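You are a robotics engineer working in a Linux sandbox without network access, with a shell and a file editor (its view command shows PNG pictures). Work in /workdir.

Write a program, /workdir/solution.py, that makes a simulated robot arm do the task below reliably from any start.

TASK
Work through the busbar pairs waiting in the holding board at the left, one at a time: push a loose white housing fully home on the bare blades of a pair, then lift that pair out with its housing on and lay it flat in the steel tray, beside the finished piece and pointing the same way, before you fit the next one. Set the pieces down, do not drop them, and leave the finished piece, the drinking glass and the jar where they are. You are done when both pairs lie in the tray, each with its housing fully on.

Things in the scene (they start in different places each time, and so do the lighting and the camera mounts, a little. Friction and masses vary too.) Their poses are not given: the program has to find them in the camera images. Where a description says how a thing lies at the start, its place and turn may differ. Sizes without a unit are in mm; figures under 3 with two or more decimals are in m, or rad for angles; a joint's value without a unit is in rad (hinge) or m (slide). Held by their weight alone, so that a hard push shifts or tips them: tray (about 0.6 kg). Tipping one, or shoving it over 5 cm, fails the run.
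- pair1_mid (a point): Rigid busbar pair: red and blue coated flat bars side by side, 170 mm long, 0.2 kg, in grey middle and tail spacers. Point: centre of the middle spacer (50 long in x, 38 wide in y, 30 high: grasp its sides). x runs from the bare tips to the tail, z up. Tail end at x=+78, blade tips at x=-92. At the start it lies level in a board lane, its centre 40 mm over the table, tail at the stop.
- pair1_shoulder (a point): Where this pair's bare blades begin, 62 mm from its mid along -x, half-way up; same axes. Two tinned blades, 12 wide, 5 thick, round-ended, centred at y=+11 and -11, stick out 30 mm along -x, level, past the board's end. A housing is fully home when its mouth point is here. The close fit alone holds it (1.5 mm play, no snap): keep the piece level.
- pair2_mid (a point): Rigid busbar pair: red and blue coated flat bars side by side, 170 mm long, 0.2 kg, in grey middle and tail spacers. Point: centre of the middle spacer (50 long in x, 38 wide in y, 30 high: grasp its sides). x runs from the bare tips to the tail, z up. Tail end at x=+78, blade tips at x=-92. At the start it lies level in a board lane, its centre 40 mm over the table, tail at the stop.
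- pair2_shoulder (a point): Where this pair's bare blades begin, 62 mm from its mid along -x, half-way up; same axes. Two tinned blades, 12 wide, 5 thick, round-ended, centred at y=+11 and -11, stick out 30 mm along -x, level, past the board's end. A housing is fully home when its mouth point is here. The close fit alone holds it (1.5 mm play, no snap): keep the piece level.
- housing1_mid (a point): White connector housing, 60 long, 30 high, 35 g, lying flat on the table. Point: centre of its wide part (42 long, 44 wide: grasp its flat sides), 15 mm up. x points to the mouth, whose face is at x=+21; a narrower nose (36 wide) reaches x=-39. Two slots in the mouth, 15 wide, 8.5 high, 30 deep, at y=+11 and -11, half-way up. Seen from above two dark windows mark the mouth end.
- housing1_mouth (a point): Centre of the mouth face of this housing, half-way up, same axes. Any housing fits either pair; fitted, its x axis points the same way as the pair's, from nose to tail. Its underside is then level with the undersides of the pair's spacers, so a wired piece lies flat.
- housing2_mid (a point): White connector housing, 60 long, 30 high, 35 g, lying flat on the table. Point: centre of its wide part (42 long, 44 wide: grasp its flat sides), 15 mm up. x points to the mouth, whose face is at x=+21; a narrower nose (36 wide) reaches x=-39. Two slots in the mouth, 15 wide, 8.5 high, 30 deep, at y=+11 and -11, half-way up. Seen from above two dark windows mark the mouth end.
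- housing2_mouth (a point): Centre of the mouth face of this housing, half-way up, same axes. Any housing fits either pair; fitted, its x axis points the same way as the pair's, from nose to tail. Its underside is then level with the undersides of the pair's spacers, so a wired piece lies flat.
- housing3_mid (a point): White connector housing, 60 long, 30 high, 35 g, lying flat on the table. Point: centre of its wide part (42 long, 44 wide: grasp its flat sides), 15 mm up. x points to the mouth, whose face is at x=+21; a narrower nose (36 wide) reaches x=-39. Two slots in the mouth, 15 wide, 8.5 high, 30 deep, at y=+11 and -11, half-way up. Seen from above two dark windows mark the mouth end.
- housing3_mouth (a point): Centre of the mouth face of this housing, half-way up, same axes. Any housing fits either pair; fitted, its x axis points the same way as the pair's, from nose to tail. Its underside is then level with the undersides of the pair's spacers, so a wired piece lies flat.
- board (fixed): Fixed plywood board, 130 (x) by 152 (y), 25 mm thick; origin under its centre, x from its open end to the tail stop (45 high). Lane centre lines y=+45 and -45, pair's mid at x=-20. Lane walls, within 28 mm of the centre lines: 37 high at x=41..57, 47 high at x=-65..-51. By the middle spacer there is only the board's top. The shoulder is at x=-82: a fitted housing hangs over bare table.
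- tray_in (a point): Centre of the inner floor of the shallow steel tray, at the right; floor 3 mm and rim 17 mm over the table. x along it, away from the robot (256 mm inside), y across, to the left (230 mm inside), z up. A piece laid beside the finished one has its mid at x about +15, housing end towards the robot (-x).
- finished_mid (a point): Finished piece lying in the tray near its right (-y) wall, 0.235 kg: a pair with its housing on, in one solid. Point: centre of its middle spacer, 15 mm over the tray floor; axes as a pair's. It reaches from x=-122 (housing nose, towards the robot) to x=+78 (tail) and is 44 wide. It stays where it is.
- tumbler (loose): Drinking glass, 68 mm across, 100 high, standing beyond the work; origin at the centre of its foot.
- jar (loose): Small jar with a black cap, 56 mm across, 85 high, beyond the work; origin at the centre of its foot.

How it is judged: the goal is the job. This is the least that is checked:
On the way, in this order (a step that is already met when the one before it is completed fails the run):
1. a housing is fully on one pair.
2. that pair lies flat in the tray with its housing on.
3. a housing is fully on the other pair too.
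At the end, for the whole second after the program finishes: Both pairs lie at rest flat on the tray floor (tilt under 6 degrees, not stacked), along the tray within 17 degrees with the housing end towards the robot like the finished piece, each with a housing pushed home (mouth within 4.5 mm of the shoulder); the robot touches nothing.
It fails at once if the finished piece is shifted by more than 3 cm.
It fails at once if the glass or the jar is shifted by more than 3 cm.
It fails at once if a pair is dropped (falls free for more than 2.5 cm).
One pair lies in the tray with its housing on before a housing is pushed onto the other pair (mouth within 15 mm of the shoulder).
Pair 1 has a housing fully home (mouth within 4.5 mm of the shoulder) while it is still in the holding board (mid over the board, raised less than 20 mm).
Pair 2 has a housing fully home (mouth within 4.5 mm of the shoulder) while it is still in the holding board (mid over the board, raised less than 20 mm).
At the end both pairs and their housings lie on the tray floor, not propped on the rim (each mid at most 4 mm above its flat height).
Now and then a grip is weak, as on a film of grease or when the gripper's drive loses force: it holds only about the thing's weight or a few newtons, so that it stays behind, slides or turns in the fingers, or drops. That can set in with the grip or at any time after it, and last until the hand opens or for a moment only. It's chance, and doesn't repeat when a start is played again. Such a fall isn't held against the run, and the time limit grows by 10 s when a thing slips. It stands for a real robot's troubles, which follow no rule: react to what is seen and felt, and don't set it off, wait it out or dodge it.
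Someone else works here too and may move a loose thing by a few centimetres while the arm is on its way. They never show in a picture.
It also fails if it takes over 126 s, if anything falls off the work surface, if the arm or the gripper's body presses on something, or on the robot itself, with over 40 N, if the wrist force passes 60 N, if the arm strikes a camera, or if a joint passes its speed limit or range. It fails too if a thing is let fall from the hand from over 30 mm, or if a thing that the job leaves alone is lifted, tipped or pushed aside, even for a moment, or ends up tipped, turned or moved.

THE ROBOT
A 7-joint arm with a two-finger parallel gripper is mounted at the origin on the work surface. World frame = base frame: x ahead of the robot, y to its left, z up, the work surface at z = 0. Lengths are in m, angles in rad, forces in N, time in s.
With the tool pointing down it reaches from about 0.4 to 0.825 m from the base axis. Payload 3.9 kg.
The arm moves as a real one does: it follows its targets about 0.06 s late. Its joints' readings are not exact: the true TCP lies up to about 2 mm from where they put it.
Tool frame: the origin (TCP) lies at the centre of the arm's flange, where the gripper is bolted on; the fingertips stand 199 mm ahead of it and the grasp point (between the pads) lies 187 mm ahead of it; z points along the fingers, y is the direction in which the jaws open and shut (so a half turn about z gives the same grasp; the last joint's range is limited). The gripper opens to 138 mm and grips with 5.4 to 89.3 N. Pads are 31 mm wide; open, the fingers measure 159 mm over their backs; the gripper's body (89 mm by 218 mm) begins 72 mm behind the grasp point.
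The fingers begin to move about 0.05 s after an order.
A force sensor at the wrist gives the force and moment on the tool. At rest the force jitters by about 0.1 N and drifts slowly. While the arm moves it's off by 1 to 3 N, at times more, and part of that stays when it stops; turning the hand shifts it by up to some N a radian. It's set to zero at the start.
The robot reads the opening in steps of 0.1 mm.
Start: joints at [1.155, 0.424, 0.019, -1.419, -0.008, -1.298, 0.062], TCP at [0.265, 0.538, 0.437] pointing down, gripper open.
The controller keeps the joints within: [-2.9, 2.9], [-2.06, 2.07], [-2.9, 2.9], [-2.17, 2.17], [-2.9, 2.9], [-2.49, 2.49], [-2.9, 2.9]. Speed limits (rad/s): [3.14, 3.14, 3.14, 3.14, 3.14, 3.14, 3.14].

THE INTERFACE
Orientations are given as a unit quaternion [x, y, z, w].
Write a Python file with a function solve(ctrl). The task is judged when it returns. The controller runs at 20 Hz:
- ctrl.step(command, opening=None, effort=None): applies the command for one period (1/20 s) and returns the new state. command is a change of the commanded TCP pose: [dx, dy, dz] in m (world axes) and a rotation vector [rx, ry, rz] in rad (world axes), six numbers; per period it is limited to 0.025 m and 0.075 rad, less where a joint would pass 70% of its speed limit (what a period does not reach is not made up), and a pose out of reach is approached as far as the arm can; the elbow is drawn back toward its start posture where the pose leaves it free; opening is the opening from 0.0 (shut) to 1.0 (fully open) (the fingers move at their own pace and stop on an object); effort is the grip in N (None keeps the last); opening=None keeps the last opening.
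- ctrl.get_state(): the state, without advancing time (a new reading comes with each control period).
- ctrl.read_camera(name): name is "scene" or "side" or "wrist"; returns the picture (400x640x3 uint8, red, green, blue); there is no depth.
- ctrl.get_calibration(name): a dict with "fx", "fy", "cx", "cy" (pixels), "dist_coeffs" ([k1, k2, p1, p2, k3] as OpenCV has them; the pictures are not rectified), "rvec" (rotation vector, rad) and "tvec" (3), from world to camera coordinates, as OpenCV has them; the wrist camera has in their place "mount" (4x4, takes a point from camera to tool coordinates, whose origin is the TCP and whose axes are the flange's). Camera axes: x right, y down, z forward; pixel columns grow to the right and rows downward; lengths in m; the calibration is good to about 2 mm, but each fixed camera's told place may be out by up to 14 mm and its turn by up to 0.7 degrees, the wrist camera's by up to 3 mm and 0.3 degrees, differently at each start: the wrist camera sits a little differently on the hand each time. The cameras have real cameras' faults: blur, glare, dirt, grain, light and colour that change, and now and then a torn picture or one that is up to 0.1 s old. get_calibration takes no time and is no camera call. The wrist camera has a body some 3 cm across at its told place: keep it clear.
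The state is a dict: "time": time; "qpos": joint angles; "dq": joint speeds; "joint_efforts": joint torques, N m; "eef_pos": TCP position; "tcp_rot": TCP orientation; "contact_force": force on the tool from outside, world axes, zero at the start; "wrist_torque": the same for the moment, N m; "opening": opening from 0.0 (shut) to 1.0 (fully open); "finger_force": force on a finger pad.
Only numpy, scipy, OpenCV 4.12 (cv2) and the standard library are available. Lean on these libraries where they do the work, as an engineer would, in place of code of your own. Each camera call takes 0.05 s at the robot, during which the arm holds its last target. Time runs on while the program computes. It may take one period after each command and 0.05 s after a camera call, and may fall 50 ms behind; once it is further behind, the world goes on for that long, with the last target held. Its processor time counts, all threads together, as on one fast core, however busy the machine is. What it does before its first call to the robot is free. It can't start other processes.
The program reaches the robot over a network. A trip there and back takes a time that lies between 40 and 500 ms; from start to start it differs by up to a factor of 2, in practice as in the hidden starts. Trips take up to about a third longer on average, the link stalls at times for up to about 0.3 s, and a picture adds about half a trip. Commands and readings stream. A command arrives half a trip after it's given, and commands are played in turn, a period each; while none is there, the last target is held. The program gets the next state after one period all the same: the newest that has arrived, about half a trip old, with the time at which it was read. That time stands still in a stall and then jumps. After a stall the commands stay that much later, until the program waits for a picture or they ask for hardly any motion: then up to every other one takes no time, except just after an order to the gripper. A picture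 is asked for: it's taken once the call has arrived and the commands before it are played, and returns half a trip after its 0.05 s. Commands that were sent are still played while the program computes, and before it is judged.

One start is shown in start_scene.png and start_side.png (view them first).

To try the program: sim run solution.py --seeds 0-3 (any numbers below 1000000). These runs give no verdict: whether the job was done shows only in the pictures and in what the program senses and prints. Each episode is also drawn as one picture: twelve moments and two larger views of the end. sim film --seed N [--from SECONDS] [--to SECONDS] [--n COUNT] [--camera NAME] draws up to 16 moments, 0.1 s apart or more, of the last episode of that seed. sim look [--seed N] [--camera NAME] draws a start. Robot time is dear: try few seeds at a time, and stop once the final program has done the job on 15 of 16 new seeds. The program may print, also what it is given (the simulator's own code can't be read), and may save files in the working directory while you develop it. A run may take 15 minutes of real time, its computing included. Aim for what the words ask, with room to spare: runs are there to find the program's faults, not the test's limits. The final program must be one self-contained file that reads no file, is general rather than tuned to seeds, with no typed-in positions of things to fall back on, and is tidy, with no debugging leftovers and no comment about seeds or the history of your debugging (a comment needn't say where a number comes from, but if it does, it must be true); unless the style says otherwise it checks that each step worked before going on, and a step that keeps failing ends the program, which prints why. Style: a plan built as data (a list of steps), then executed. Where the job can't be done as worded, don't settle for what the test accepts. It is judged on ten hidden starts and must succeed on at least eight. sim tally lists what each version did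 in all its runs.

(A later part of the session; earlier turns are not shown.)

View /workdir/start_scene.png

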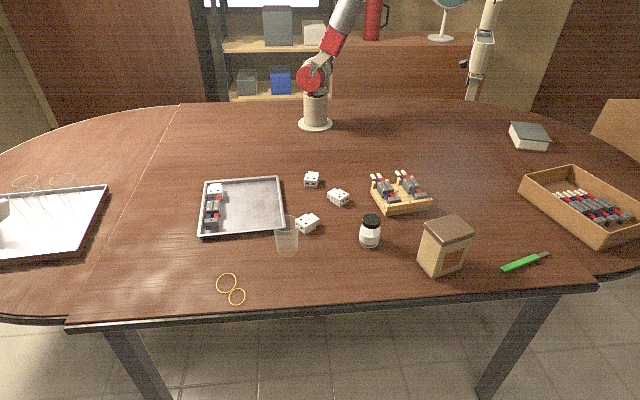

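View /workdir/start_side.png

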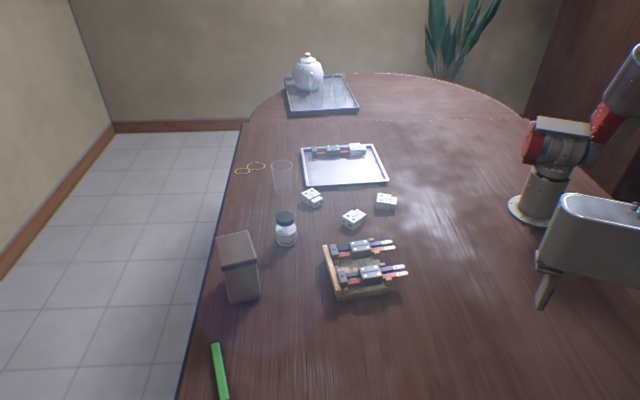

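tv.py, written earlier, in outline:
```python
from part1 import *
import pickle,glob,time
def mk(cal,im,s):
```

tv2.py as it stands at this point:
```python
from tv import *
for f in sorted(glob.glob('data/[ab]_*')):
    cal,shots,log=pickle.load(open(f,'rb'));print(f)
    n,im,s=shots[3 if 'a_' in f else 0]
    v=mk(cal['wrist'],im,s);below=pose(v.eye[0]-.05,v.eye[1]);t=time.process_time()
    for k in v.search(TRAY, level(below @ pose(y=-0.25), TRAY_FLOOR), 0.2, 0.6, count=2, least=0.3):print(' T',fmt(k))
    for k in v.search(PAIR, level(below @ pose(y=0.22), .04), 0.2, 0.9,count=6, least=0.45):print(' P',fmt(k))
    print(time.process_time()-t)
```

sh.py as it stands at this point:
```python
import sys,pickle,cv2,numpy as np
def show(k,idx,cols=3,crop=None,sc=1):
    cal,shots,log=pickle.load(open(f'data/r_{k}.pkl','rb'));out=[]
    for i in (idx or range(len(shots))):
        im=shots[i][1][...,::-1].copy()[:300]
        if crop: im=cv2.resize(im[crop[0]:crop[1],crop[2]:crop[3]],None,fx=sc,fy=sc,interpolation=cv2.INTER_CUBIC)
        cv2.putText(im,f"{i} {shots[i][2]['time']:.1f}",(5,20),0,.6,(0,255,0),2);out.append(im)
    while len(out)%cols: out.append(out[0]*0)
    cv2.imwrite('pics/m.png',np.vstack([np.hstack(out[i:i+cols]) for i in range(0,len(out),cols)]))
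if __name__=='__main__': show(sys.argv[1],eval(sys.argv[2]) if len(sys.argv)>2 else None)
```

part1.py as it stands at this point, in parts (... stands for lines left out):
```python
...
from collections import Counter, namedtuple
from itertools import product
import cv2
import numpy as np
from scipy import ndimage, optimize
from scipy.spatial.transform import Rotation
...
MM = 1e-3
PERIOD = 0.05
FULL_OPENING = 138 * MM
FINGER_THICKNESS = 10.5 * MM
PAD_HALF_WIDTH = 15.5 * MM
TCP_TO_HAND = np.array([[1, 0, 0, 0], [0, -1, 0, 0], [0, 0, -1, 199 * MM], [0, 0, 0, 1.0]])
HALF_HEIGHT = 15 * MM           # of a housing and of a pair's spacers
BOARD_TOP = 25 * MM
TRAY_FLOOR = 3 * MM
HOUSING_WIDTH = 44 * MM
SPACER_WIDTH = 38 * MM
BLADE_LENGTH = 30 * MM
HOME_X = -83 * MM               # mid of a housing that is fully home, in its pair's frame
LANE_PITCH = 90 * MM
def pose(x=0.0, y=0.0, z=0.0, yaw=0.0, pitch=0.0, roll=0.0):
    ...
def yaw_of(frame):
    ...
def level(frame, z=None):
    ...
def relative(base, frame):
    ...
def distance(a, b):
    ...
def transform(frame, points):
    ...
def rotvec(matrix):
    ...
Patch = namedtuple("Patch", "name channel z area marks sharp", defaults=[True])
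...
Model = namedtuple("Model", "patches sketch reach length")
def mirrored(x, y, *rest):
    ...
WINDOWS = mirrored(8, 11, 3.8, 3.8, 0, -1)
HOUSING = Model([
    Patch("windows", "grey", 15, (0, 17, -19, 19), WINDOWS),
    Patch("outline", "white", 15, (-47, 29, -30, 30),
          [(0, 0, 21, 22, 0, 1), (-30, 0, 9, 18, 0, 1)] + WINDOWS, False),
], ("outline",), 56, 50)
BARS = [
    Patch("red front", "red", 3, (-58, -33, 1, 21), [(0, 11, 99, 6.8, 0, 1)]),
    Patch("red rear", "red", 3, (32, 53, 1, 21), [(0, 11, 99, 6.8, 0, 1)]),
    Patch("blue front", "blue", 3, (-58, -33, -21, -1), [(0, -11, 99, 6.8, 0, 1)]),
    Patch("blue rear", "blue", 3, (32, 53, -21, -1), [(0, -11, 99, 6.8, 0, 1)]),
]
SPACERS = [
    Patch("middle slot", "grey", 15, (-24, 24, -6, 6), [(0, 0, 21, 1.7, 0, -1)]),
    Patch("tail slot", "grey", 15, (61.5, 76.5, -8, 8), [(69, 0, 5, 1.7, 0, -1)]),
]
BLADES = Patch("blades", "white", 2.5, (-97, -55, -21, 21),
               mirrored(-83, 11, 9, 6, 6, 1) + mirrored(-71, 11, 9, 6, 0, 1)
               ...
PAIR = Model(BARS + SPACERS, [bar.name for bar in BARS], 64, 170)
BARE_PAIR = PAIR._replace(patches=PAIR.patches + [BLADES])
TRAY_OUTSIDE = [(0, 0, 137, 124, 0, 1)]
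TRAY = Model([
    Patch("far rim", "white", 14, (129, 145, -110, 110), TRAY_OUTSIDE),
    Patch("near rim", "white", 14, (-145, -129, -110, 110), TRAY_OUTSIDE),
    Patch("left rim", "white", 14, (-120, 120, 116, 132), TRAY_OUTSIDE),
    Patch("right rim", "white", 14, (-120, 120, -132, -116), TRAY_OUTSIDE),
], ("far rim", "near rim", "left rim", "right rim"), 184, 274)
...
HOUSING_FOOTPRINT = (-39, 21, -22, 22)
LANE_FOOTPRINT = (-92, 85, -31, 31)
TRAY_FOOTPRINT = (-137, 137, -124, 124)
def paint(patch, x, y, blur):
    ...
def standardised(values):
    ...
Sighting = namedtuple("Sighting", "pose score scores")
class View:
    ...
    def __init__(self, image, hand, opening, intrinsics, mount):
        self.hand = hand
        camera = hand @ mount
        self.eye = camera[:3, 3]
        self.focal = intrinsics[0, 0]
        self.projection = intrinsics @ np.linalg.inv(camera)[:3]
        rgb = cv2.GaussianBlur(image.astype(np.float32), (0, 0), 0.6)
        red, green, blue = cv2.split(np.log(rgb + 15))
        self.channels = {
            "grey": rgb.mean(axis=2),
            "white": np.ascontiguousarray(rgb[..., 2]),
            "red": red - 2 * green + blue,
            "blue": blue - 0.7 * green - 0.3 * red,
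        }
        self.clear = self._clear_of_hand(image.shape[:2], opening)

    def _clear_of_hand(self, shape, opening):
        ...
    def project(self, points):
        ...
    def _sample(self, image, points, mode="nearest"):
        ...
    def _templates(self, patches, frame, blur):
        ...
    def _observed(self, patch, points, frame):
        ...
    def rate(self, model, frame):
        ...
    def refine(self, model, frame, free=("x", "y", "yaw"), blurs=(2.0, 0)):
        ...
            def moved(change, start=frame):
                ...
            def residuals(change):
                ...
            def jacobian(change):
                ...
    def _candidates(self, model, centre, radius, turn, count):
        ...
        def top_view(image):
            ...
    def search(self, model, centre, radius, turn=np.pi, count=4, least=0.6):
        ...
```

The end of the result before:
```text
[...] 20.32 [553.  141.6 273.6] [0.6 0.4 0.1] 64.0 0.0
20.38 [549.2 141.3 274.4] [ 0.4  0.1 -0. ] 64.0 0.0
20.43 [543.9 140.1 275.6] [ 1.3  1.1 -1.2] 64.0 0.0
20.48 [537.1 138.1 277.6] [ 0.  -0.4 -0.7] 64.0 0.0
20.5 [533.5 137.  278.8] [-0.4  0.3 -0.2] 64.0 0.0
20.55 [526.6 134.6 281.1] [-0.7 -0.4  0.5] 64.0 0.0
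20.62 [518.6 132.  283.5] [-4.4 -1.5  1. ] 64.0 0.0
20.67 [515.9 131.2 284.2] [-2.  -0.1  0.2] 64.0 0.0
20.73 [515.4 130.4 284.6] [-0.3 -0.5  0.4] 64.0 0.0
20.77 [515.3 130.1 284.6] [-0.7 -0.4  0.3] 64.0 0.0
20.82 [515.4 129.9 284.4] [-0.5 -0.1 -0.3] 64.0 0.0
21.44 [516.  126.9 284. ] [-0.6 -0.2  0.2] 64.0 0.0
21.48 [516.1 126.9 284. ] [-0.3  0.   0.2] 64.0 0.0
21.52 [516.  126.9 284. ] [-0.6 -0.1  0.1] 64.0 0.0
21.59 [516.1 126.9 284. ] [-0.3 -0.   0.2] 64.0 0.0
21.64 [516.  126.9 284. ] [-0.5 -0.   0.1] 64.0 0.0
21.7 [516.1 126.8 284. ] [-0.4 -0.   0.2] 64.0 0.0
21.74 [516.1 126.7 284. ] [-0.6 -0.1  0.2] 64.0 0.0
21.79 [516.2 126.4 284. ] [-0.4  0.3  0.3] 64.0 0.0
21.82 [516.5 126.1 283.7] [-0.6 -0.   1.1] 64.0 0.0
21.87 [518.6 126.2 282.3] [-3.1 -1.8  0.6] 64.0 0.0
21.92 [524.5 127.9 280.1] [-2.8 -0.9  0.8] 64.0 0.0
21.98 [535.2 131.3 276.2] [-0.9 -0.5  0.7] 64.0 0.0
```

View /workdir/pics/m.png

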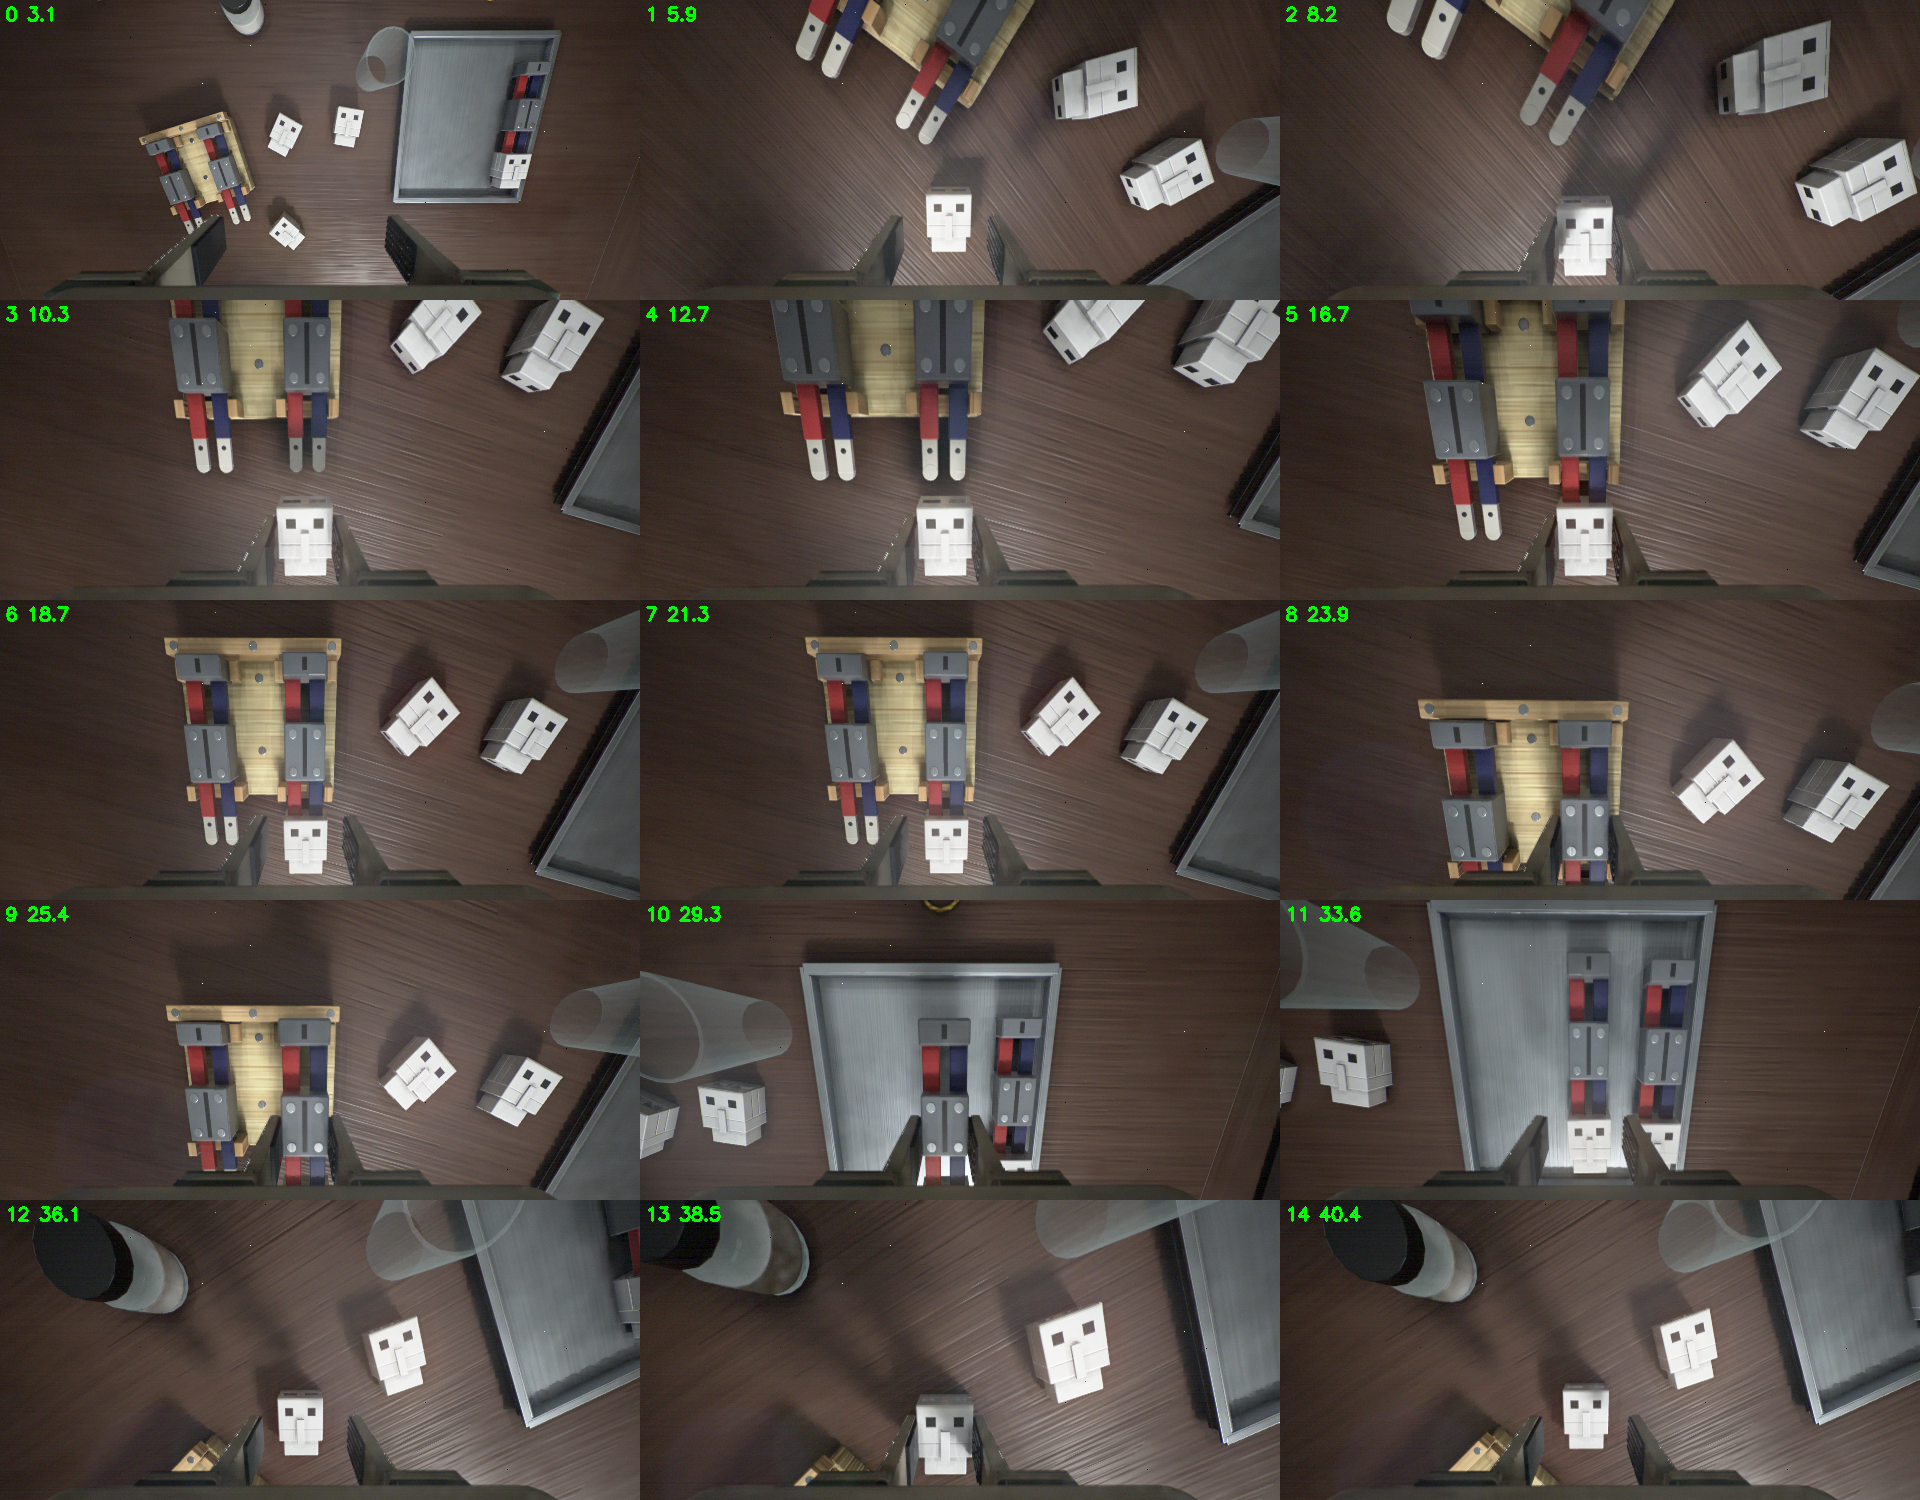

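```bash
cd /workdir; python3 - <<'E'
s=open('part1.py').read()
s=s.replace('''        self.channels = {
            "grey": rgb.mean(axis=2),
''','''        grey = rgb.mean(axis=2)
        # Dividing by the picture with its small dark marks filled in takes out the shadows.
        size = 2 * round(6.5 * MM * self.focal / (self.eye[2] - 2 * HALF_HEIGHT)) + 3
        filled = cv2.morphologyEx(grey, cv2.MORPH_CLOSE, np.ones((size, size), np.uint8))
        self.channels = {
            "marks": (grey + 5) / (filled + 5),
''').replace('"grey"','"marks"')
open('part1.py','w').write(s)
E
cat > tv3.py <<'E'
from tv import *
def off(v,model,fr):
    r=[]
    for p in model.patches:
        if not p.sharp: continue
        s=v.refine(model._replace(patches=[p]),fr,('x','y'),(0,0))
        if s.scores: r.append(f"{p.name[:6]}:{(relative(fr,s.pose)[:2,3]*1e3).round(1)} {s.score:.2f}")
    return ' '.join(r)
cal,shots,log=pickle.load(open('data/r_98753.pkl','rb'))
for i in (2,3,13,15,17):
    v=mk(cal['wrist'],*shots[i][1:]);print(i,fmt(v.refine(HOUSING,v.hand@pose(.002,0,-.003))))
for i in (4,5,6,7,8):
    v=mk(cal['wrist'],*shots[i][1:])
    for k in v.search(PAIR,pose(.56,.19,.04,.26),.06,.1):
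        m=BARE_PAIR if k.pose[1,3]>.2 or i<5 else PAIR
        k=v.refine(m,k.pose);print(i,fmt(k),'\n    ',off(v,m,k.pose),'\n    ',fmt(v.refine(m,k.pose,('x','y','z','yaw'))))
cal,shots,log=pickle.load(open('data/b_59689.pkl','rb'))
for i in (1,2):
    v=mk(cal['wrist'],*shots[i][1:])
    for k in v.search(BARE_PAIR,pose(.56,.22,.04,-.17),.06,.1):
        print(i,fmt(k),'\n    ',off(v,BARE_PAIR,k.pose),'\n    ',fmt(v.refine(PAIR,k.pose,('x','y','z','yaw'))))
cal,shots,log=pickle.load(open('data/r_59689.pkl','rb'))
for i in (2,4,6,8):
    v=mk(cal['wrist'],*shots[i][1:]);print(i,fmt(v.refine(HOUSING,v.hand@pose(.002,0,-.003))))
E
OMP_NUM_THREADS=1 python3 tv3.py;OMP_NUM_THREADS=1 python3 tv2.py; python3 -c "
from sh import *
show(98753,[8,9,4,13],2,(0,300,220,400),4)"
```

View /workdir/pics/m.png

```text
2 [457.8  44.   15.5] 48.2 sc 0.94 0.96 0.92
3 [446.4 111.1  77.2] 15.0 sc 0.97 0.97 0.97
13 [641.6  40.8  14. ] -27.8 sc 0.90 0.99 0.82
15 [642.   41.3  15. ] -27.1 sc 0.91 0.98 0.84
17 [642.   41.4  15. ] -26.3 sc 0.91 0.98 0.83
5 [574.2 144.3  40. ] 15.1 sc 0.96 0.95 0.98 0.93 0.98 0.98 
     red fr:[ 1.1 -0. ] 0.95 red re:[-0.4 -0.1] 0.99 blue f:[ 5.2 -0. ] 0.96 blue r:[-0.6  0.1] 0.98 middle:[-0.1  0. ] 0.98 
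     [574.1 144.3  39.6] 15.1 sc 0.96 0.95 0.99 0.93 0.98 0.98
5 [549.3 230.6  40. ] 14.8 sc 0.93 0.82 0.94 0.90 0.98 0.97 0.96 
     red fr:[ 1.8 -0.6] 0.86 red re:[-0.2 -0.2] 0.95 blue f:[3.9 0.1] 0.93 blue r:[-0.3 -0.1] 0.98 middle:[0.1 0.3] 0.99 blades:[-0.1 -0.1] 0.96 
     [549.4 230.3  40.6] 14.8 sc 0.93 0.82 0.94 0.90 0.98 0.97 0.96
6 [549.  230.9  40. ] 14.9 sc 0.95 0.93 0.93 0.92 0.98 0.98 0.96 0.97 
     red fr:[ 0.5 -0.3] 0.93 red re:[ 0.3 -0.5] 0.95 blue f:[4.5 0.1] 0.94 blue r:[ 0.4 -0.2] 0.98 middle:[0.  0.3] 0.99 tail s:[-0.1  0.1] 0.97 blades:[ 0.  -0.1] 0.97 
     [549.  230.9  40. ] 14.9 sc 0.95 0.93 0.93 0.92 0.98 0.98 0.96 0.97
6 [573.7 144.6  40. ] 15.1 sc 0.94 0.93 0.98 0.89 0.93 0.99 0.94 
     red fr:[ 4.8 -0. ] 0.97 red re:[ 0.6 -0.2] 0.98 blue f:[5.2 0.1] 0.93 blue r:[-0.2  0.5] 0.95 middle:[ 0. -0.] 0.99 tail s:[-0.  -0.1] 0.94 
     [574.4 144.8  36.9] 15.1 sc 0.95 0.94 0.98 0.89 0.93 0.98 0.95
7 [549.1 230.3  40. ] 14.9 sc 0.95 0.94 0.94 0.91 0.98 0.97 0.96 0.97 
     red fr:[ 0.6 -0.3] 0.95 red re:[-0.3 -0.5] 0.96 blue f:[4.4 0. ] 0.94 blue r:[-0.1 -0.2] 0.98 middle:[-0.1  0.3] 0.99 tail s:[0.  0.1] 0.96 blades:[ 0. -0.] 0.97 
     [549.1 230.2  40.1] 14.9 sc 0.95 0.94 0.94 0.91 0.98 0.97 0.96 0.97
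7 [573.6 143.8  40. ] 15.2 sc 0.94 0.92 0.97 0.88 0.92 0.99 0.93 
     red fr:[ 5.  -0.1] 0.96 red re:[ 0.4 -0.2] 0.98 blue f:[ 5.3 -0. ] 0.93 blue r:[1.3 0.6] 0.95 middle:[0.2 0. ] 0.99 tail s:[-0.1 -0.1] 0.94 
     [574.3 144.1  36.2] 15.2 sc 0.94 0.93 0.97 0.89 0.93 0.98 0.95
8 [573.1 145.   40. ] 15.2 sc 0.95 0.98 0.98 0.90 0.96 
     red re:[ 0.4 -0.2] 0.99 blue r:[0.  0.2] 0.98 middle:[-0.3  0. ] 0.90 tail s:[0. 0.] 0.96 
     [573.1 145.   39.6] 15.2 sc 0.95 0.98 0.98 0.90 0.96
8 [548.5 231.8  40. ] 14.7 sc 0.94 0.91 0.95 0.95 0.96 
     red re:[ 0.  -0.5] 0.93 blue r:[ 4.  -0.4] 0.97 middle:[-0.4  0.2] 0.95 tail s:[0.  0.2] 0.97 
     [548.9 231.   41.5] 14.7 sc 0.95 0.91 0.96 0.95 0.96
1 [560.8 173.9  40. ] -9.8 sc 0.98 0.97 1.00 0.97 1.00 0.96 0.98 0.98 
     red fr:[ 0.7 -0.2] 0.97 red re:[0. 0.] 1.00 blue f:[-1.6  0.2] 0.98 blue r:[-0.4  0.1] 1.00 middle:[-0.2  0.1] 0.96 tail s:[ 0.  -0.1] 0.98 blades:[ 0.1 -0.2] 0.98 
     [560.9 173.8  39.7] -9.8 sc 0.98 0.97 1.00 0.97 1.00 0.96 0.98
1 [576.8 262.6  40. ] -9.8 sc 0.97 0.97 0.95 0.96 0.99 0.97 0.98 0.97 
     red fr:[-0.1 -0.3] 0.98 red re:[-3.6 -0.6] 0.98 blue f:[0.2 0.2] 0.96 blue r:[-1.6 -0.1] 0.99 middle:[0.1 0.3] 0.99 tail s:[-0.   0.1] 0.98 blades:[ 0.1 -0.1] 0.97 
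     [577.  262.8  38.8] -9.8 sc 0.97 0.97 0.95 0.96 0.99 0.97 0.98
2 [561.1 173.4  40. ] -9.9 sc 0.97 0.97 1.00 0.97 0.99 0.95 0.99 0.95 
     red fr:[-0.  -0.2] 0.97 red re:[0.1 0. ] 1.00 blue f:[1.2 0.2] 0.98 blue r:[0.  0.1] 1.00 middle:[-0.   0.1] 0.95 tail s:[ 0.1 -0.1] 0.99 blades:[-0.2 -0.2] 0.95 
     [561.3 173.3  39.4] -9.9 sc 0.98 0.97 1.00 0.97 0.99 0.95 0.99
2 [577.4 262.   40. ] -9.9 sc 0.94 0.94 0.92 0.93 0.98 0.95 0.94 
     red fr:[-0.3 -0.5] 0.95 red re:[-1.1 -0.7] 0.95 blue f:[0.2 0.2] 0.94 blue r:[-4.1 -0. ] 0.99 middle:[-0.1  0.4] 0.99 blades:[ 0.2 -0.2] 0.95 
     [577.4 262.4  38.3] -10.0 sc 0.95 0.93 0.92 0.93 0.98 0.96
2 [540.6  48.6  15.1] 0.7 sc 0.82 0.97 0.68
4 [541.   47.3  14.5] 0.2 sc 0.81 0.96 0.65
6 [541.4  46.   15.1] 0.3 sc 0.79 0.95 0.63
8 [541.3  45.   15.1] -0.1 sc 0.79 0.95 0.64
data/a_57057.pkl
 T [ 630.6 -197.1    3. ] 5.6 sc 0.90 0.94 0.98 0.95 0.72
 P [571.6 227.4  40. ] -5.4 sc 0.73 0.65 0.63 0.92 0.86 0.76 0.58
 P [578.4 317.5  40. ] -6.7 sc 0.67 0.60 0.59 0.79 0.88 0.86 0.26
0.32508983
data/a_73905.pkl
 T [ 585.6 -295.6    3. ] 8.1 sc 0.62 0.13 0.52 0.97 0.87
 P [570.9 312.3  40. ] -13.2 sc 0.69 0.61 0.67 0.79 0.89 0.82 0.36
 P [551.7 224.2  40. ] -13.6 sc 0.68 0.52 0.74 0.91 0.92 0.28
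0.30854776800000006
data/a_98753.pkl
 T [ 646.8 -292.2    3. ] -0.3 sc 0.83 0.91 0.86 0.95 0.60
 P [572.4 146.3  40. ] 14.7 sc 0.94 0.95 0.89 0.96 0.98 0.90
 P [549.3 233.6  40. ] 14.8 sc 0.93 0.94 0.95 0.96 0.89
0.2863035869999999
data/b_59689.pkl
 T [ 542.7 -264.5    3. ] -1.5 sc 0.93 0.96 0.91 0.92
 P [563.7 174.1  40. ] -9.5 sc 0.89 0.90 0.81 0.87 0.95 0.91 0.92
 P [579.8 262.9  40. ] -9.7 sc 0.83 0.73 0.71 0.76 0.90 0.94 0.94
0.24454555
```

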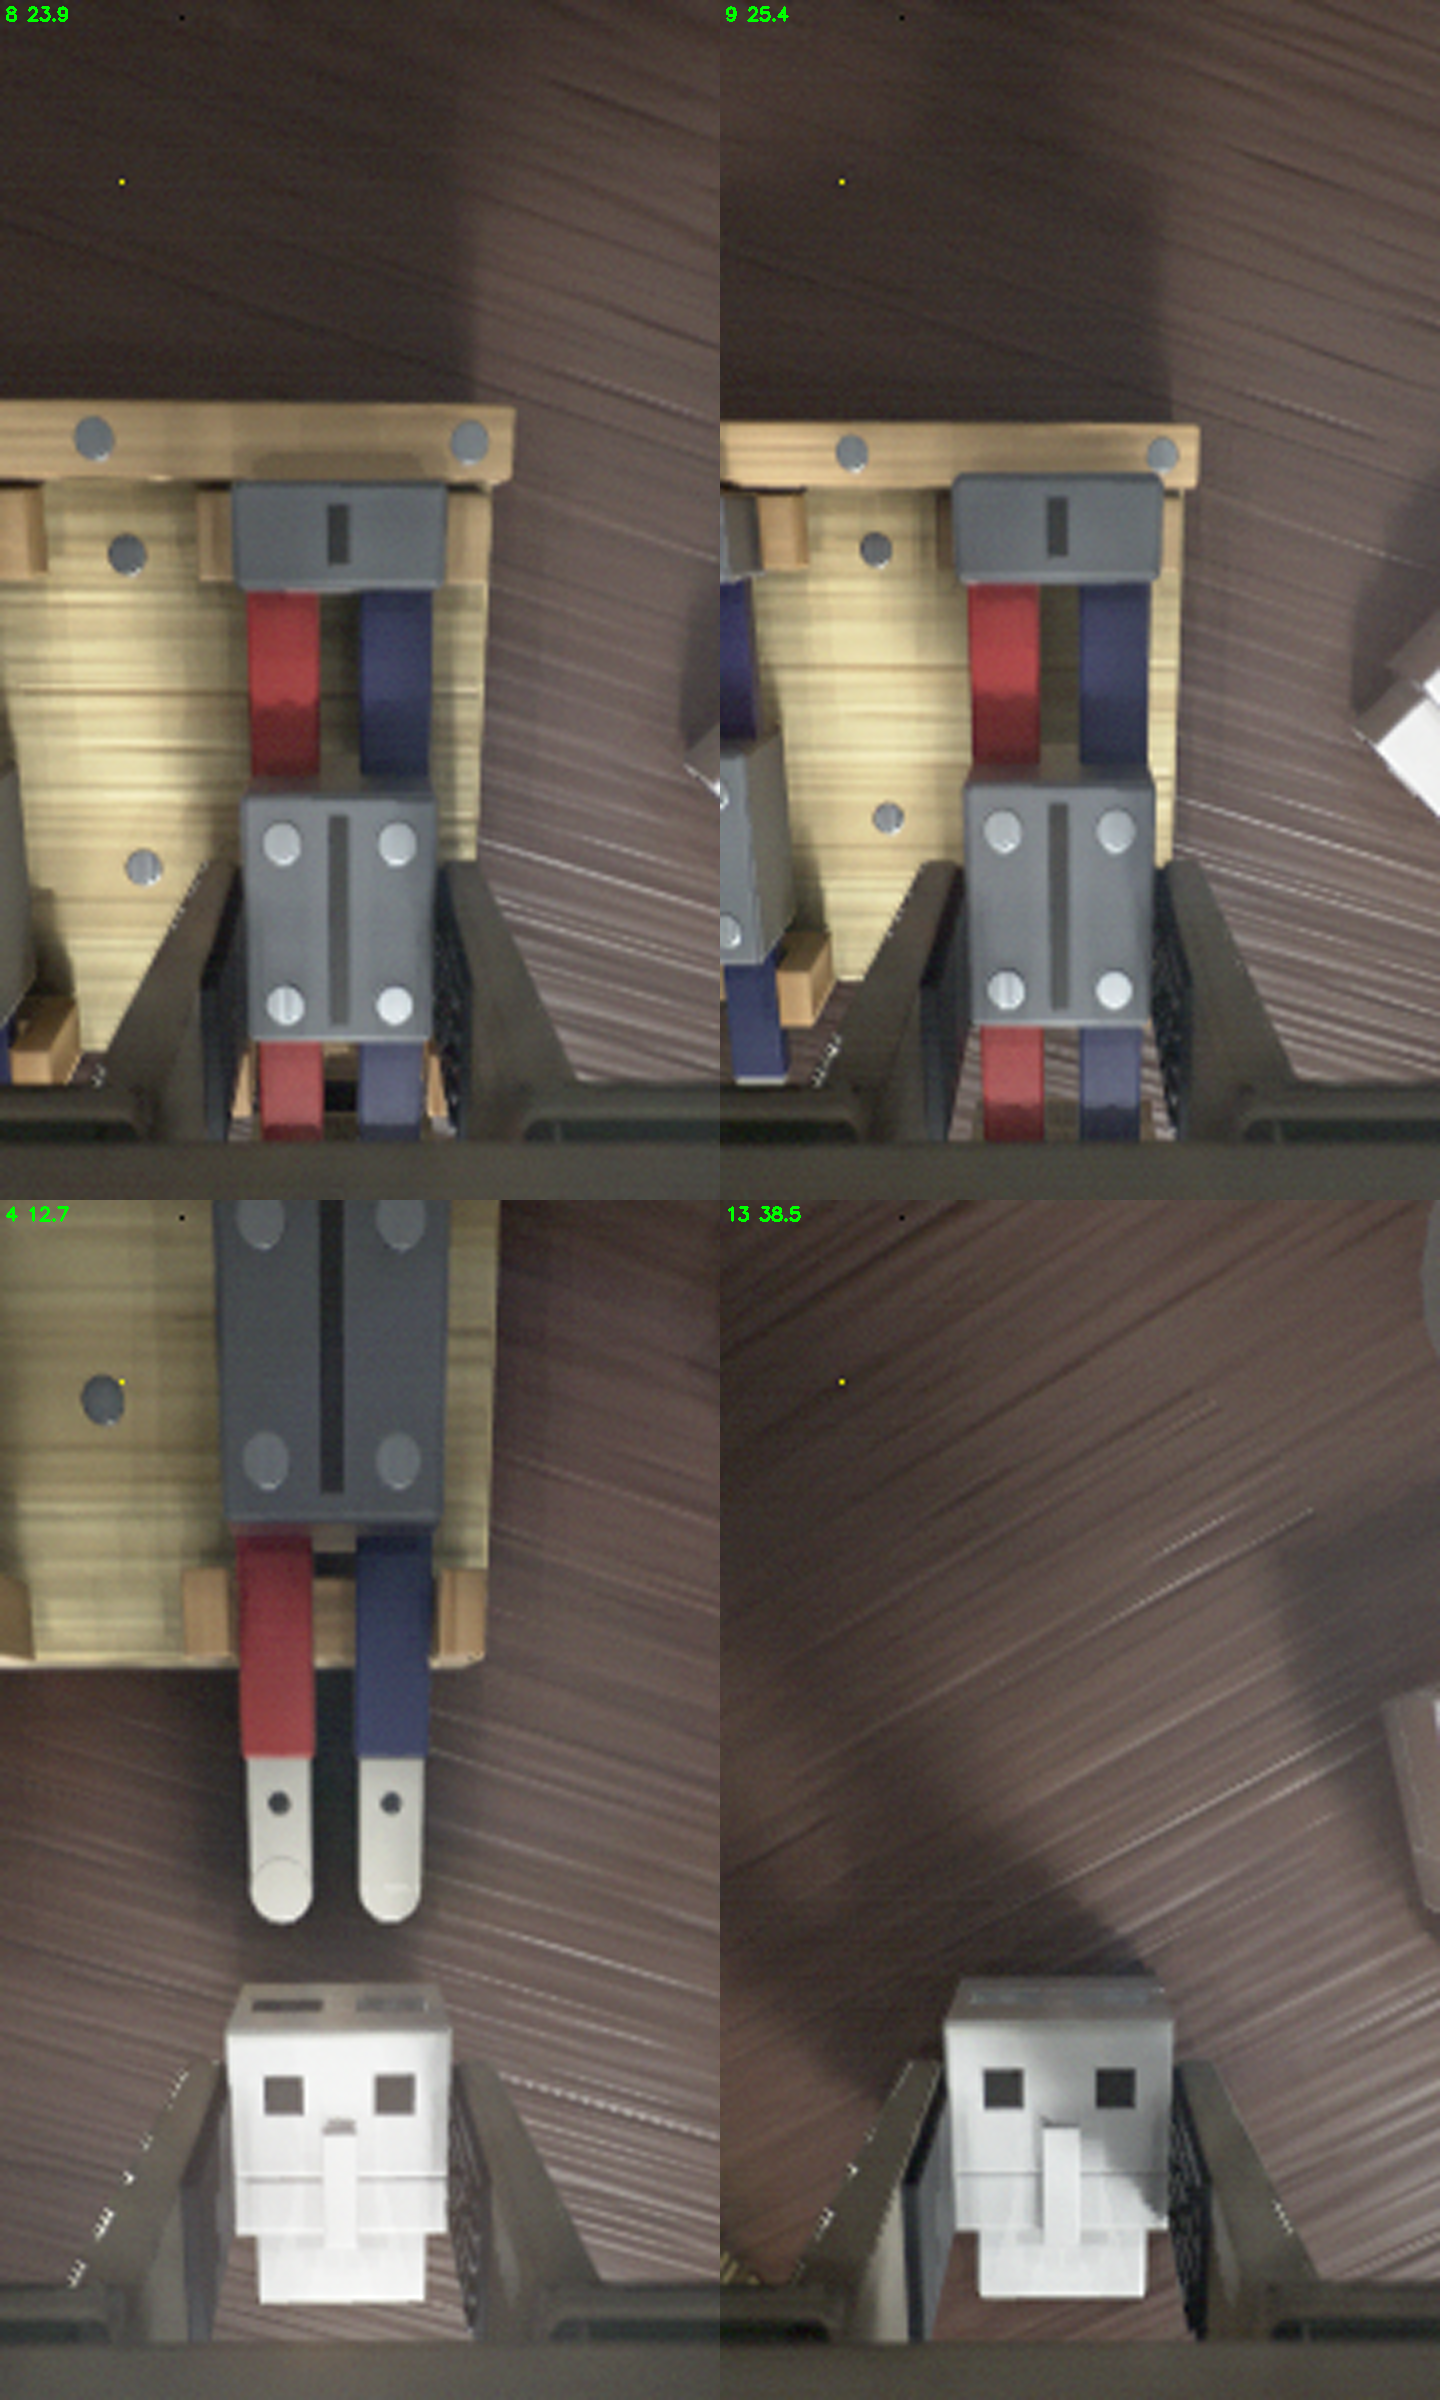

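```bash
cd /workdir; cat > lg.py <<'E'
import pickle,sys,numpy as np
np.set_printoptions(suppress=True)
cal,shots,log=pickle.load(open(f'data/r_{sys.argv[1]}.pkl','rb'))
for s,c,a in log:
  if float(sys.argv[2])<s['time']<float(sys.argv[3]): print(round(s['time'],2),(s['eef_pos']*1e3-[0,0,199]).round(1),s['contact_force'].round(1),s['wrist_torque'].round(2),round(s['opening']*138,1),round(s['finger_force'],1),'cmd',round(a[0]*138),a[1])
E
python3 lg.py 98753 22.4 26; echo;  python3 lg.py 59689 12.2 14.3; echo; python3 lg.py 59689 7.6 9.3
```

```text
22.44 [568.1 135.   63.6] [ 0.2 -0.9  0.7] [-0.07 -0.04  0.  ] 64.0 0.0 cmd 64 None
22.49 [568.1 135.5  62.2] [-0.7 -0.8  1. ] [-0.04  0.01 -0.01] 64.0 0.0 cmd 64 None
22.53 [568.2 136.5  60.6] [-0.8 -0.   0.5] [0.   0.02 0.  ] 64.0 0.0 cmd 64 None
22.57 [568.5 137.4  58.7] [-0.1  0.6 -0.8] [ 0.01 -0.01 -0.  ] 64.0 0.0 cmd 64 None
22.62 [569.1 138.4  57.5] [-2.  -0.4  1.8] [-0.04  0.12  0.01] 64.0 0.0 cmd 64 None
22.68 [570.3 139.6  54.2] [ 0.1 -0.5  1.4] [ 0.02 -0.01 -0.01] 64.0 0.0 cmd 64 None
22.73 [570.8 140.3  50.8] [ 1.6 -0.3  0.2] [ 0.02 -0.16  0.  ] 64.0 0.0 cmd 64 None
22.77 [569.9 140.6  47.1] [-0.1 -0.1  0.5] [-0.01  0.01  0.01] 64.0 0.0 cmd 64 None
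22.82 [568.8 140.7  43.8] [-0.4  0.  -0.3] [0.   0.03 0.  ] 64.0 0.0 cmd 64 None
22.88 [568.  140.6  41.6] [-0.6  0.  -0.3] [-0.02  0.02 -0.  ] 64.0 0.0 cmd 64 None
22.93 [567.4 140.6  40.5] [-0.9  0.   0.1] [-0.03  0.06  0.02] 64.0 0.0 cmd 64 None
23.0 [567.5 140.6  40.3] [-0.3  0.1  0.4] [-0.01 -0.02  0.01] 64.0 0.0 cmd 64 None
23.05 [567.6 140.8  40.3] [-0.4  0.2  0.2] [-0.01 -0.02  0.  ] 64.0 0.0 cmd 0 50.0
23.09 [567.5 140.9  40.1] [-0.5  0.3 -0.1] [-0.01 -0.02  0.  ] 64.0 0.0 cmd 0 50.0
23.14 [567.4 140.9  40. ] [-0.6  0.1  0.2] [-0.02 -0.01  0.  ] 64.0 0.0 cmd 0 50.0
23.15 [567.4 141.   40. ] [-0.7  0.   0.3] [-0.  0.  0.] 64.0 0.0 cmd 0 50.0
23.19 [567.4 141.   39.9] [-0.3  0.   0.2] [ 0.   -0.02  0.  ] 64.0 0.0 cmd 0 50.0
23.24 [567.3 141.2  39.8] [-0.5 -0.   0.2] [-0.  0.  0.] 64.0 0.0 cmd 0 50.0
23.32 [567.2 141.4  39.7] [-0.5  0.   0.2] [-0.01 -0.    0.  ] 63.6 0.0 cmd 0 50.0
23.39 [567.2 141.4  39.7] [-0.5 -0.1  0.2] [-0.02 -0.    0.  ] 53.0 0.0 cmd 0 50.0
23.42 [567.1 141.5  39.7] [-0.4  0.   0.2] [-0.   -0.01 -0.  ] 47.2 0.0 cmd 0 50.0
23.43 [567.1 141.5  39.7] [-0.4  0.1  0.2] [-0.01 -0.01 -0.  ] 45.2 0.0 cmd 0 50.0
23.98 [567.  141.6  39.6] [-1.3 -0.   2.9] [-0.04  0.14  0.01] 37.9 50.0 cmd 0 50.0
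24.02 [567.  141.6  39.6] [-1.1  0.2  2.7] [-0.01  0.16 -0.03] 38.0 28.1 cmd 0 50.0
24.08 [567.  141.6  39.5] [-0.9  0.2  1.4] [ 0.03  0.1  -0.02] 38.0 14.2 cmd 0 50.0
24.14 [567.  141.6  39.5] [-0.9  0.2  1.1] [-0.    0.09 -0.02] 38.0 13.4 cmd 0 50.0
24.19 [567.  141.6  39.5] [-1.   0.2  1.2] [ 0.03  0.08 -0.02] 38.0 13.3 cmd 0 50.0
24.22 [567.  141.6  39.5] [-1.   0.2  1.3] [ 0.02  0.1  -0.01] 38.0 13.3 cmd 0 50.0
24.25 [567.  141.6  39.5] [-0.9  0.1  1.2] [ 0.01  0.08 -0.03] 38.0 13.3 cmd 0 50.0
24.3 [567.  141.6  39.5] [-0.9  0.2  1.4] [ 0.02  0.09 -0.01] 38.0 13.3 cmd 0 50.0
24.36 [567.  141.6  39.5] [-0.7  0.1  0.9] [ 0.03  0.03 -0.02] 38.0 13.3 cmd 0 50.0
24.45 [566.9 141.5  40.3] [-0.4  0.1 -2. ] [ 0.05  0.01 -0.  ] 38.0 13.3 cmd 0 50.0
24.48 [566.5 141.4  41.9] [ 0.3  0.6 -1.1] [ 0.1  -0.03  0.01] 38.0 13.3 cmd 0 50.0
24.53 [565.9 141.1  43.8] [-0.  -0.3 -1.8] [-0.05 -0.03 -0.  ] 37.9 50.0 cmd 0 50.0
24.58 [565.  140.9  44.7] [ 0.2  0.8 -5. ] [ 0.09 -0.11 -0.  ] 37.9 50.0 cmd 0 50.0
24.63 [563.8 140.3  48.2] [-1.4  0.1 -4.9] [ 0.01  0.04 -0.  ] 37.9 50.0 cmd 0 50.0
24.68 [563.5 139.9  52.6] [-2.2 -0.5 -4.1] [-0.09  0.16 -0.01] 37.9 50.0 cmd 0 50.0
24.73 [564.9 139.9  58.2] [ 0.1  0.4 -2.5] [-0. -0. -0.] 37.9 50.0 cmd 0 50.0
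24.79 [566.9 140.2  65. ] [ 0.5  0.1 -2.5] [-0.   -0.06  0.01] 37.9 50.0 cmd 0 50.0
24.84 [567.6 140.3  69.3] [ 0.5  0.3 -1.8] [ 0.03 -0.14  0.01] 37.9 50.0 cmd 0 50.0
24.89 [567.3 140.3  72.1] [-0.4 -0.3 -1.8] [-0.03  0.01 -0.01] 37.9 50.0 cmd 0 50.0
24.93 [567.2 140.3  73.3] [-0.5 -0.1 -2. ] [-0.02  0.04 -0.01] 37.9 50.0 cmd 0 50.0
24.95 [567.1 140.4  73.9] [-0.5  0.1 -2.3] [-0.01  0.03 -0.  ] 37.9 50.0 cmd 0 50.0
25.54 [567.4 140.4  75. ] [-0.3 -0.1 -2.6] [-0.01 -0.   -0.01] 37.9 50.0 cmd 0 50.0
25.58 [567.3 140.4  75. ] [-0.4  0.  -2.4] [-0.02  0.02  0.  ] 37.9 50.0 cmd 0 50.0
25.62 [567.3 140.4  75. ] [-0.3 -0.  -2.5] [-0.01 -0.01 -0.  ] 37.9 50.0 cmd 0 50.0
25.66 [567.3 140.4  75. ] [-0.3 -0.  -2.5] [-0.01  0.    0.  ] 37.9 50.0 cmd 0 50.0
25.71 [567.3 140.4  75. ] [-0.2  0.  -2.5] [ 0.   -0.   -0.01] 37.9 50.0 cmd 0 50.0
25.79 [567.3 140.4  75. ] [-0.4 -0.  -2.6] [-0.  0.  0.] 37.9 50.0 cmd 0 50.0
25.83 [567.3 140.4  75. ] [-0.3 -0.  -2.4] [ 0.   -0.01  0.  ] 37.9 50.0 cmd 0 50.0
25.88 [567.3 140.4  75.1] [-0.1  0.2 -3.3] [ 0.01 -0.01 -0.  ] 37.9 50.0 cmd 0 50.0
25.95 [567.2 140.3  76.3] [-0.3  0.1 -2. ] [-0.02  0.02 -0.01] 37.9 50.0 cmd 0 50.0
25.98 [567.1 140.3  77. ] [-0.3  0.2 -1.9] [-0.    0.01 -0.  ] 37.9 50.0 cmd 0 50.0

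12.22 [539.7  48.3  18. ] [-0.1 -0.4 -0. ] [ 0.  0. -0.] 72.0 0.0 cmd 0 35.0
12.25 [539.7  48.4  18. ] [-0.1 -0.3  0. ] [-0.01  0.    0.01] 72.0 0.0 cmd 0 35.0
12.29 [539.8  48.4  18. ] [ 0.  -0.3  0.1] [-0.01 -0.01  0.  ] 72.0 0.0 cmd 0 35.0
12.34 [539.8  48.4  18. ] [-0.1 -0.3  0. ] [-0.01  0.    0.  ] 72.0 0.0 cmd 0 35.0
12.43 [539.9  48.4  18. ] [-0.  -0.2  0.1] [-0.02 -0.02 -0.  ] 72.0 0.0 cmd 0 35.0
12.47 [539.9  48.4  17.9] [-0.1 -0.4  0.3] [-0.01 -0.    0.01] 71.6 0.0 cmd 0 35.0
13.23 [539.7  48.3  17.5] [-0.2 -0.2  0.1] [ 0.01 -0.02  0.01] 44.1 0.8 cmd 64 None
13.32 [539.7  48.3  17.5] [-0.1 -0.2  0.1] [ 0.01 -0.02 -0.  ] 44.1 0.8 cmd 64 None
13.37 [539.7  48.3  17.5] [-0.2 -0.2  0.1] [ 0.02 -0.02  0.  ] 44.1 0.8 cmd 64 None
13.4 [539.7  48.3  17.5] [-0.1 -0.3  0.2] [ 0.03 -0.03 -0.01] 44.1 0.8 cmd 64 None
13.4 [539.7  48.3  17.5] [-0.1 -0.3  0.2] [ 0.03 -0.03 -0.01] 44.1 0.8 cmd 64 None
13.44 [539.7  48.3  17.5] [-0.1 -0.3  0.1] [ 0.02 -0.02  0.  ] 44.1 0.8 cmd 64 None
13.49 [539.7  48.3  17.5] [-0.1 -0.3  0.2] [ 0.02 -0.01 -0.  ] 44.1 0.8 cmd 64 None
13.62 [539.7  48.3  17.5] [-0.1 -0.2  0.2] [ 0.02 -0.01 -0.  ] 44.1 0.8 cmd 64 None
13.67 [539.7  48.2  17.5] [-0.2 -0.3  0.2] [ 0.01 -0.01  0.  ] 48.5 0.0 cmd 72 None
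13.72 [539.6  48.1  17.5] [-0.2 -0.6  0.1] [-0.01 -0.02  0.  ] 57.7 0.0 cmd 72 None
13.77 [539.6  48.1  17.5] [-0.2 -0.3  0. ] [-0.   -0.01 -0.01] 61.8 0.0 cmd 72 None
13.81 [539.6  48.   17.5] [-0.2 -0.4  0.2] [-0.01 -0.02 -0.  ] 63.0 0.0 cmd 72 None
13.86 [539.6  47.9  17.5] [-0.1 -0.6 -0.3] [-0.01 -0.01 -0.  ] 63.7 0.0 cmd 72 None
13.91 [539.7  47.9  17.7] [-0.2 -0.4  0.1] [-0.01 -0.    0.  ] 63.8 0.0 cmd 72 None
13.91 [539.7  47.9  17.7] [-0.2 -0.4  0.1] [-0.01 -0.    0.  ] 63.8 0.0 cmd 72 None
13.93 [539.7  48.   17.8] [ 0.1 -0.3  0.2] [ 0.   -0.01  0.  ] 64.0 0.0 cmd 72 None
13.97 [539.7  48.1  18. ] [-0.1 -0.3  0.1] [ 0.01 -0.01  0.  ] 64.0 0.0 cmd 72 None
14.03 [539.7  48.2  18.1] [-0.2 -0.3 -0.1] [ 0.   -0.01  0.  ] 64.0 0.0 cmd 72 None
14.17 [539.6  48.2  19. ] [ 0.4 -0.3 -0.5] [ 0.   -0.01  0.  ] 69.0 0.0 cmd 72 None
14.22 [539.1  48.1  20.8] [ 0.2 -0.1 -1.1] [ 0.01 -0.07 -0.  ] 71.0 0.0 cmd 72 None
14.27 [537.6  47.9  24.2] [-0.   0.3 -1.4] [ 0.01 -0.05  0.  ] 71.6 0.0 cmd 72 None

7.61 [537.8  49.6  17.5] [-0.2 -0.2  0.3] [-0.01 -0.01 -0.02] 72.0 0.0 cmd 0 35.0
7.67 [537.8  49.6  17.4] [-0.2 -0.2  0.1] [-0.01 -0.01  0.  ] 72.0 0.0 cmd 0 35.0
7.72 [537.7  49.6  17.3] [-0.3 -0.3 -0.1] [-0.01 -0.02  0.01] 72.0 0.0 cmd 0 35.0
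7.77 [537.7  49.6  17.2] [-0.4 -0.2  0. ] [ 0.   -0.02 -0.01] 72.0 0.0 cmd 0 35.0
7.82 [537.7  49.6  17.1] [-0.3 -0.2  0.1] [-0.01 -0.01 -0.  ] 67.6 0.0 cmd 0 35.0
8.46 [537.7  49.5  18.2] [ 0.  -0.3 -0.4] [-0.  0. -0.] 44.0 35.0 cmd 64 None
8.51 [537.7  49.5  18.3] [-0.2 -0.4 -0.4] [-0.   -0.01 -0.01] 44.0 35.0 cmd 64 None
8.57 [537.7  49.6  18.4] [-0.1 -0.3 -0.4] [-0.  0. -0.] 44.0 35.0 cmd 64 None
8.62 [537.7  49.5  18.5] [-0.2 -0.4 -0.4] [-0.02 -0.01 -0.01] 44.0 35.0 cmd 64 None
8.67 [537.7  49.5  18.5] [-0.1 -0.3 -0.3] [-0.02 -0.   -0.01] 44.0 35.0 cmd 64 None
8.78 [537.7  49.5  18.5] [-0.1 -0.3 -0.3] [-0.01 -0.01  0.  ] 44.0 35.0 cmd 64 None
8.81 [537.7  49.5  18.5] [-0.1 -0.4 -0.3] [-0.   -0.01  0.  ] 44.0 35.0 cmd 64 None
8.86 [537.7  49.6  18.5] [-0.2 -0.3 -0.4] [-0.   -0.01  0.  ] 44.0 35.0 cmd 64 None
8.91 [537.7  49.5  18.5] [-0.2 -0.3 -0.4] [-0.02 -0.01  0.  ] 44.0 35.0 cmd 72 None
8.97 [537.8  49.5  18.6] [-0.2 -0.4 -0. ] [-0.01 -0.01 -0.01] 49.9 0.0 cmd 72 None
9.03 [537.9  49.6  18.7] [-0.2 -0.3 -0. ] [-0.01 -0.02 -0.  ] 58.6 0.0 cmd 72 None
9.07 [537.9  49.7  18.7] [-0.4 -0.3  0. ] [-0.01  0.    0.  ] 62.1 0.0 cmd 72 None
9.12 [538.   49.7  18.8] [ 0.  -0.4 -0. ] [-0.   -0.01 -0.01] 63.3 0.0 cmd 72 None
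9.18 [538.   49.6  18.8] [-0.2 -0.3 -0.1] [-0.01 -0.    0.  ] 63.7 0.0 cmd 72 None
9.2 [538.   49.7  18.8] [-0.3 -0.3 -0.1] [-0.    0.   -0.01] 63.8 0.0 cmd 72 None
9.25 [538.1  49.7  18.8] [-0.  -0.3 -0.1] [-0.01 -0.01  0.  ] 64.0 0.0 cmd 72 None
```

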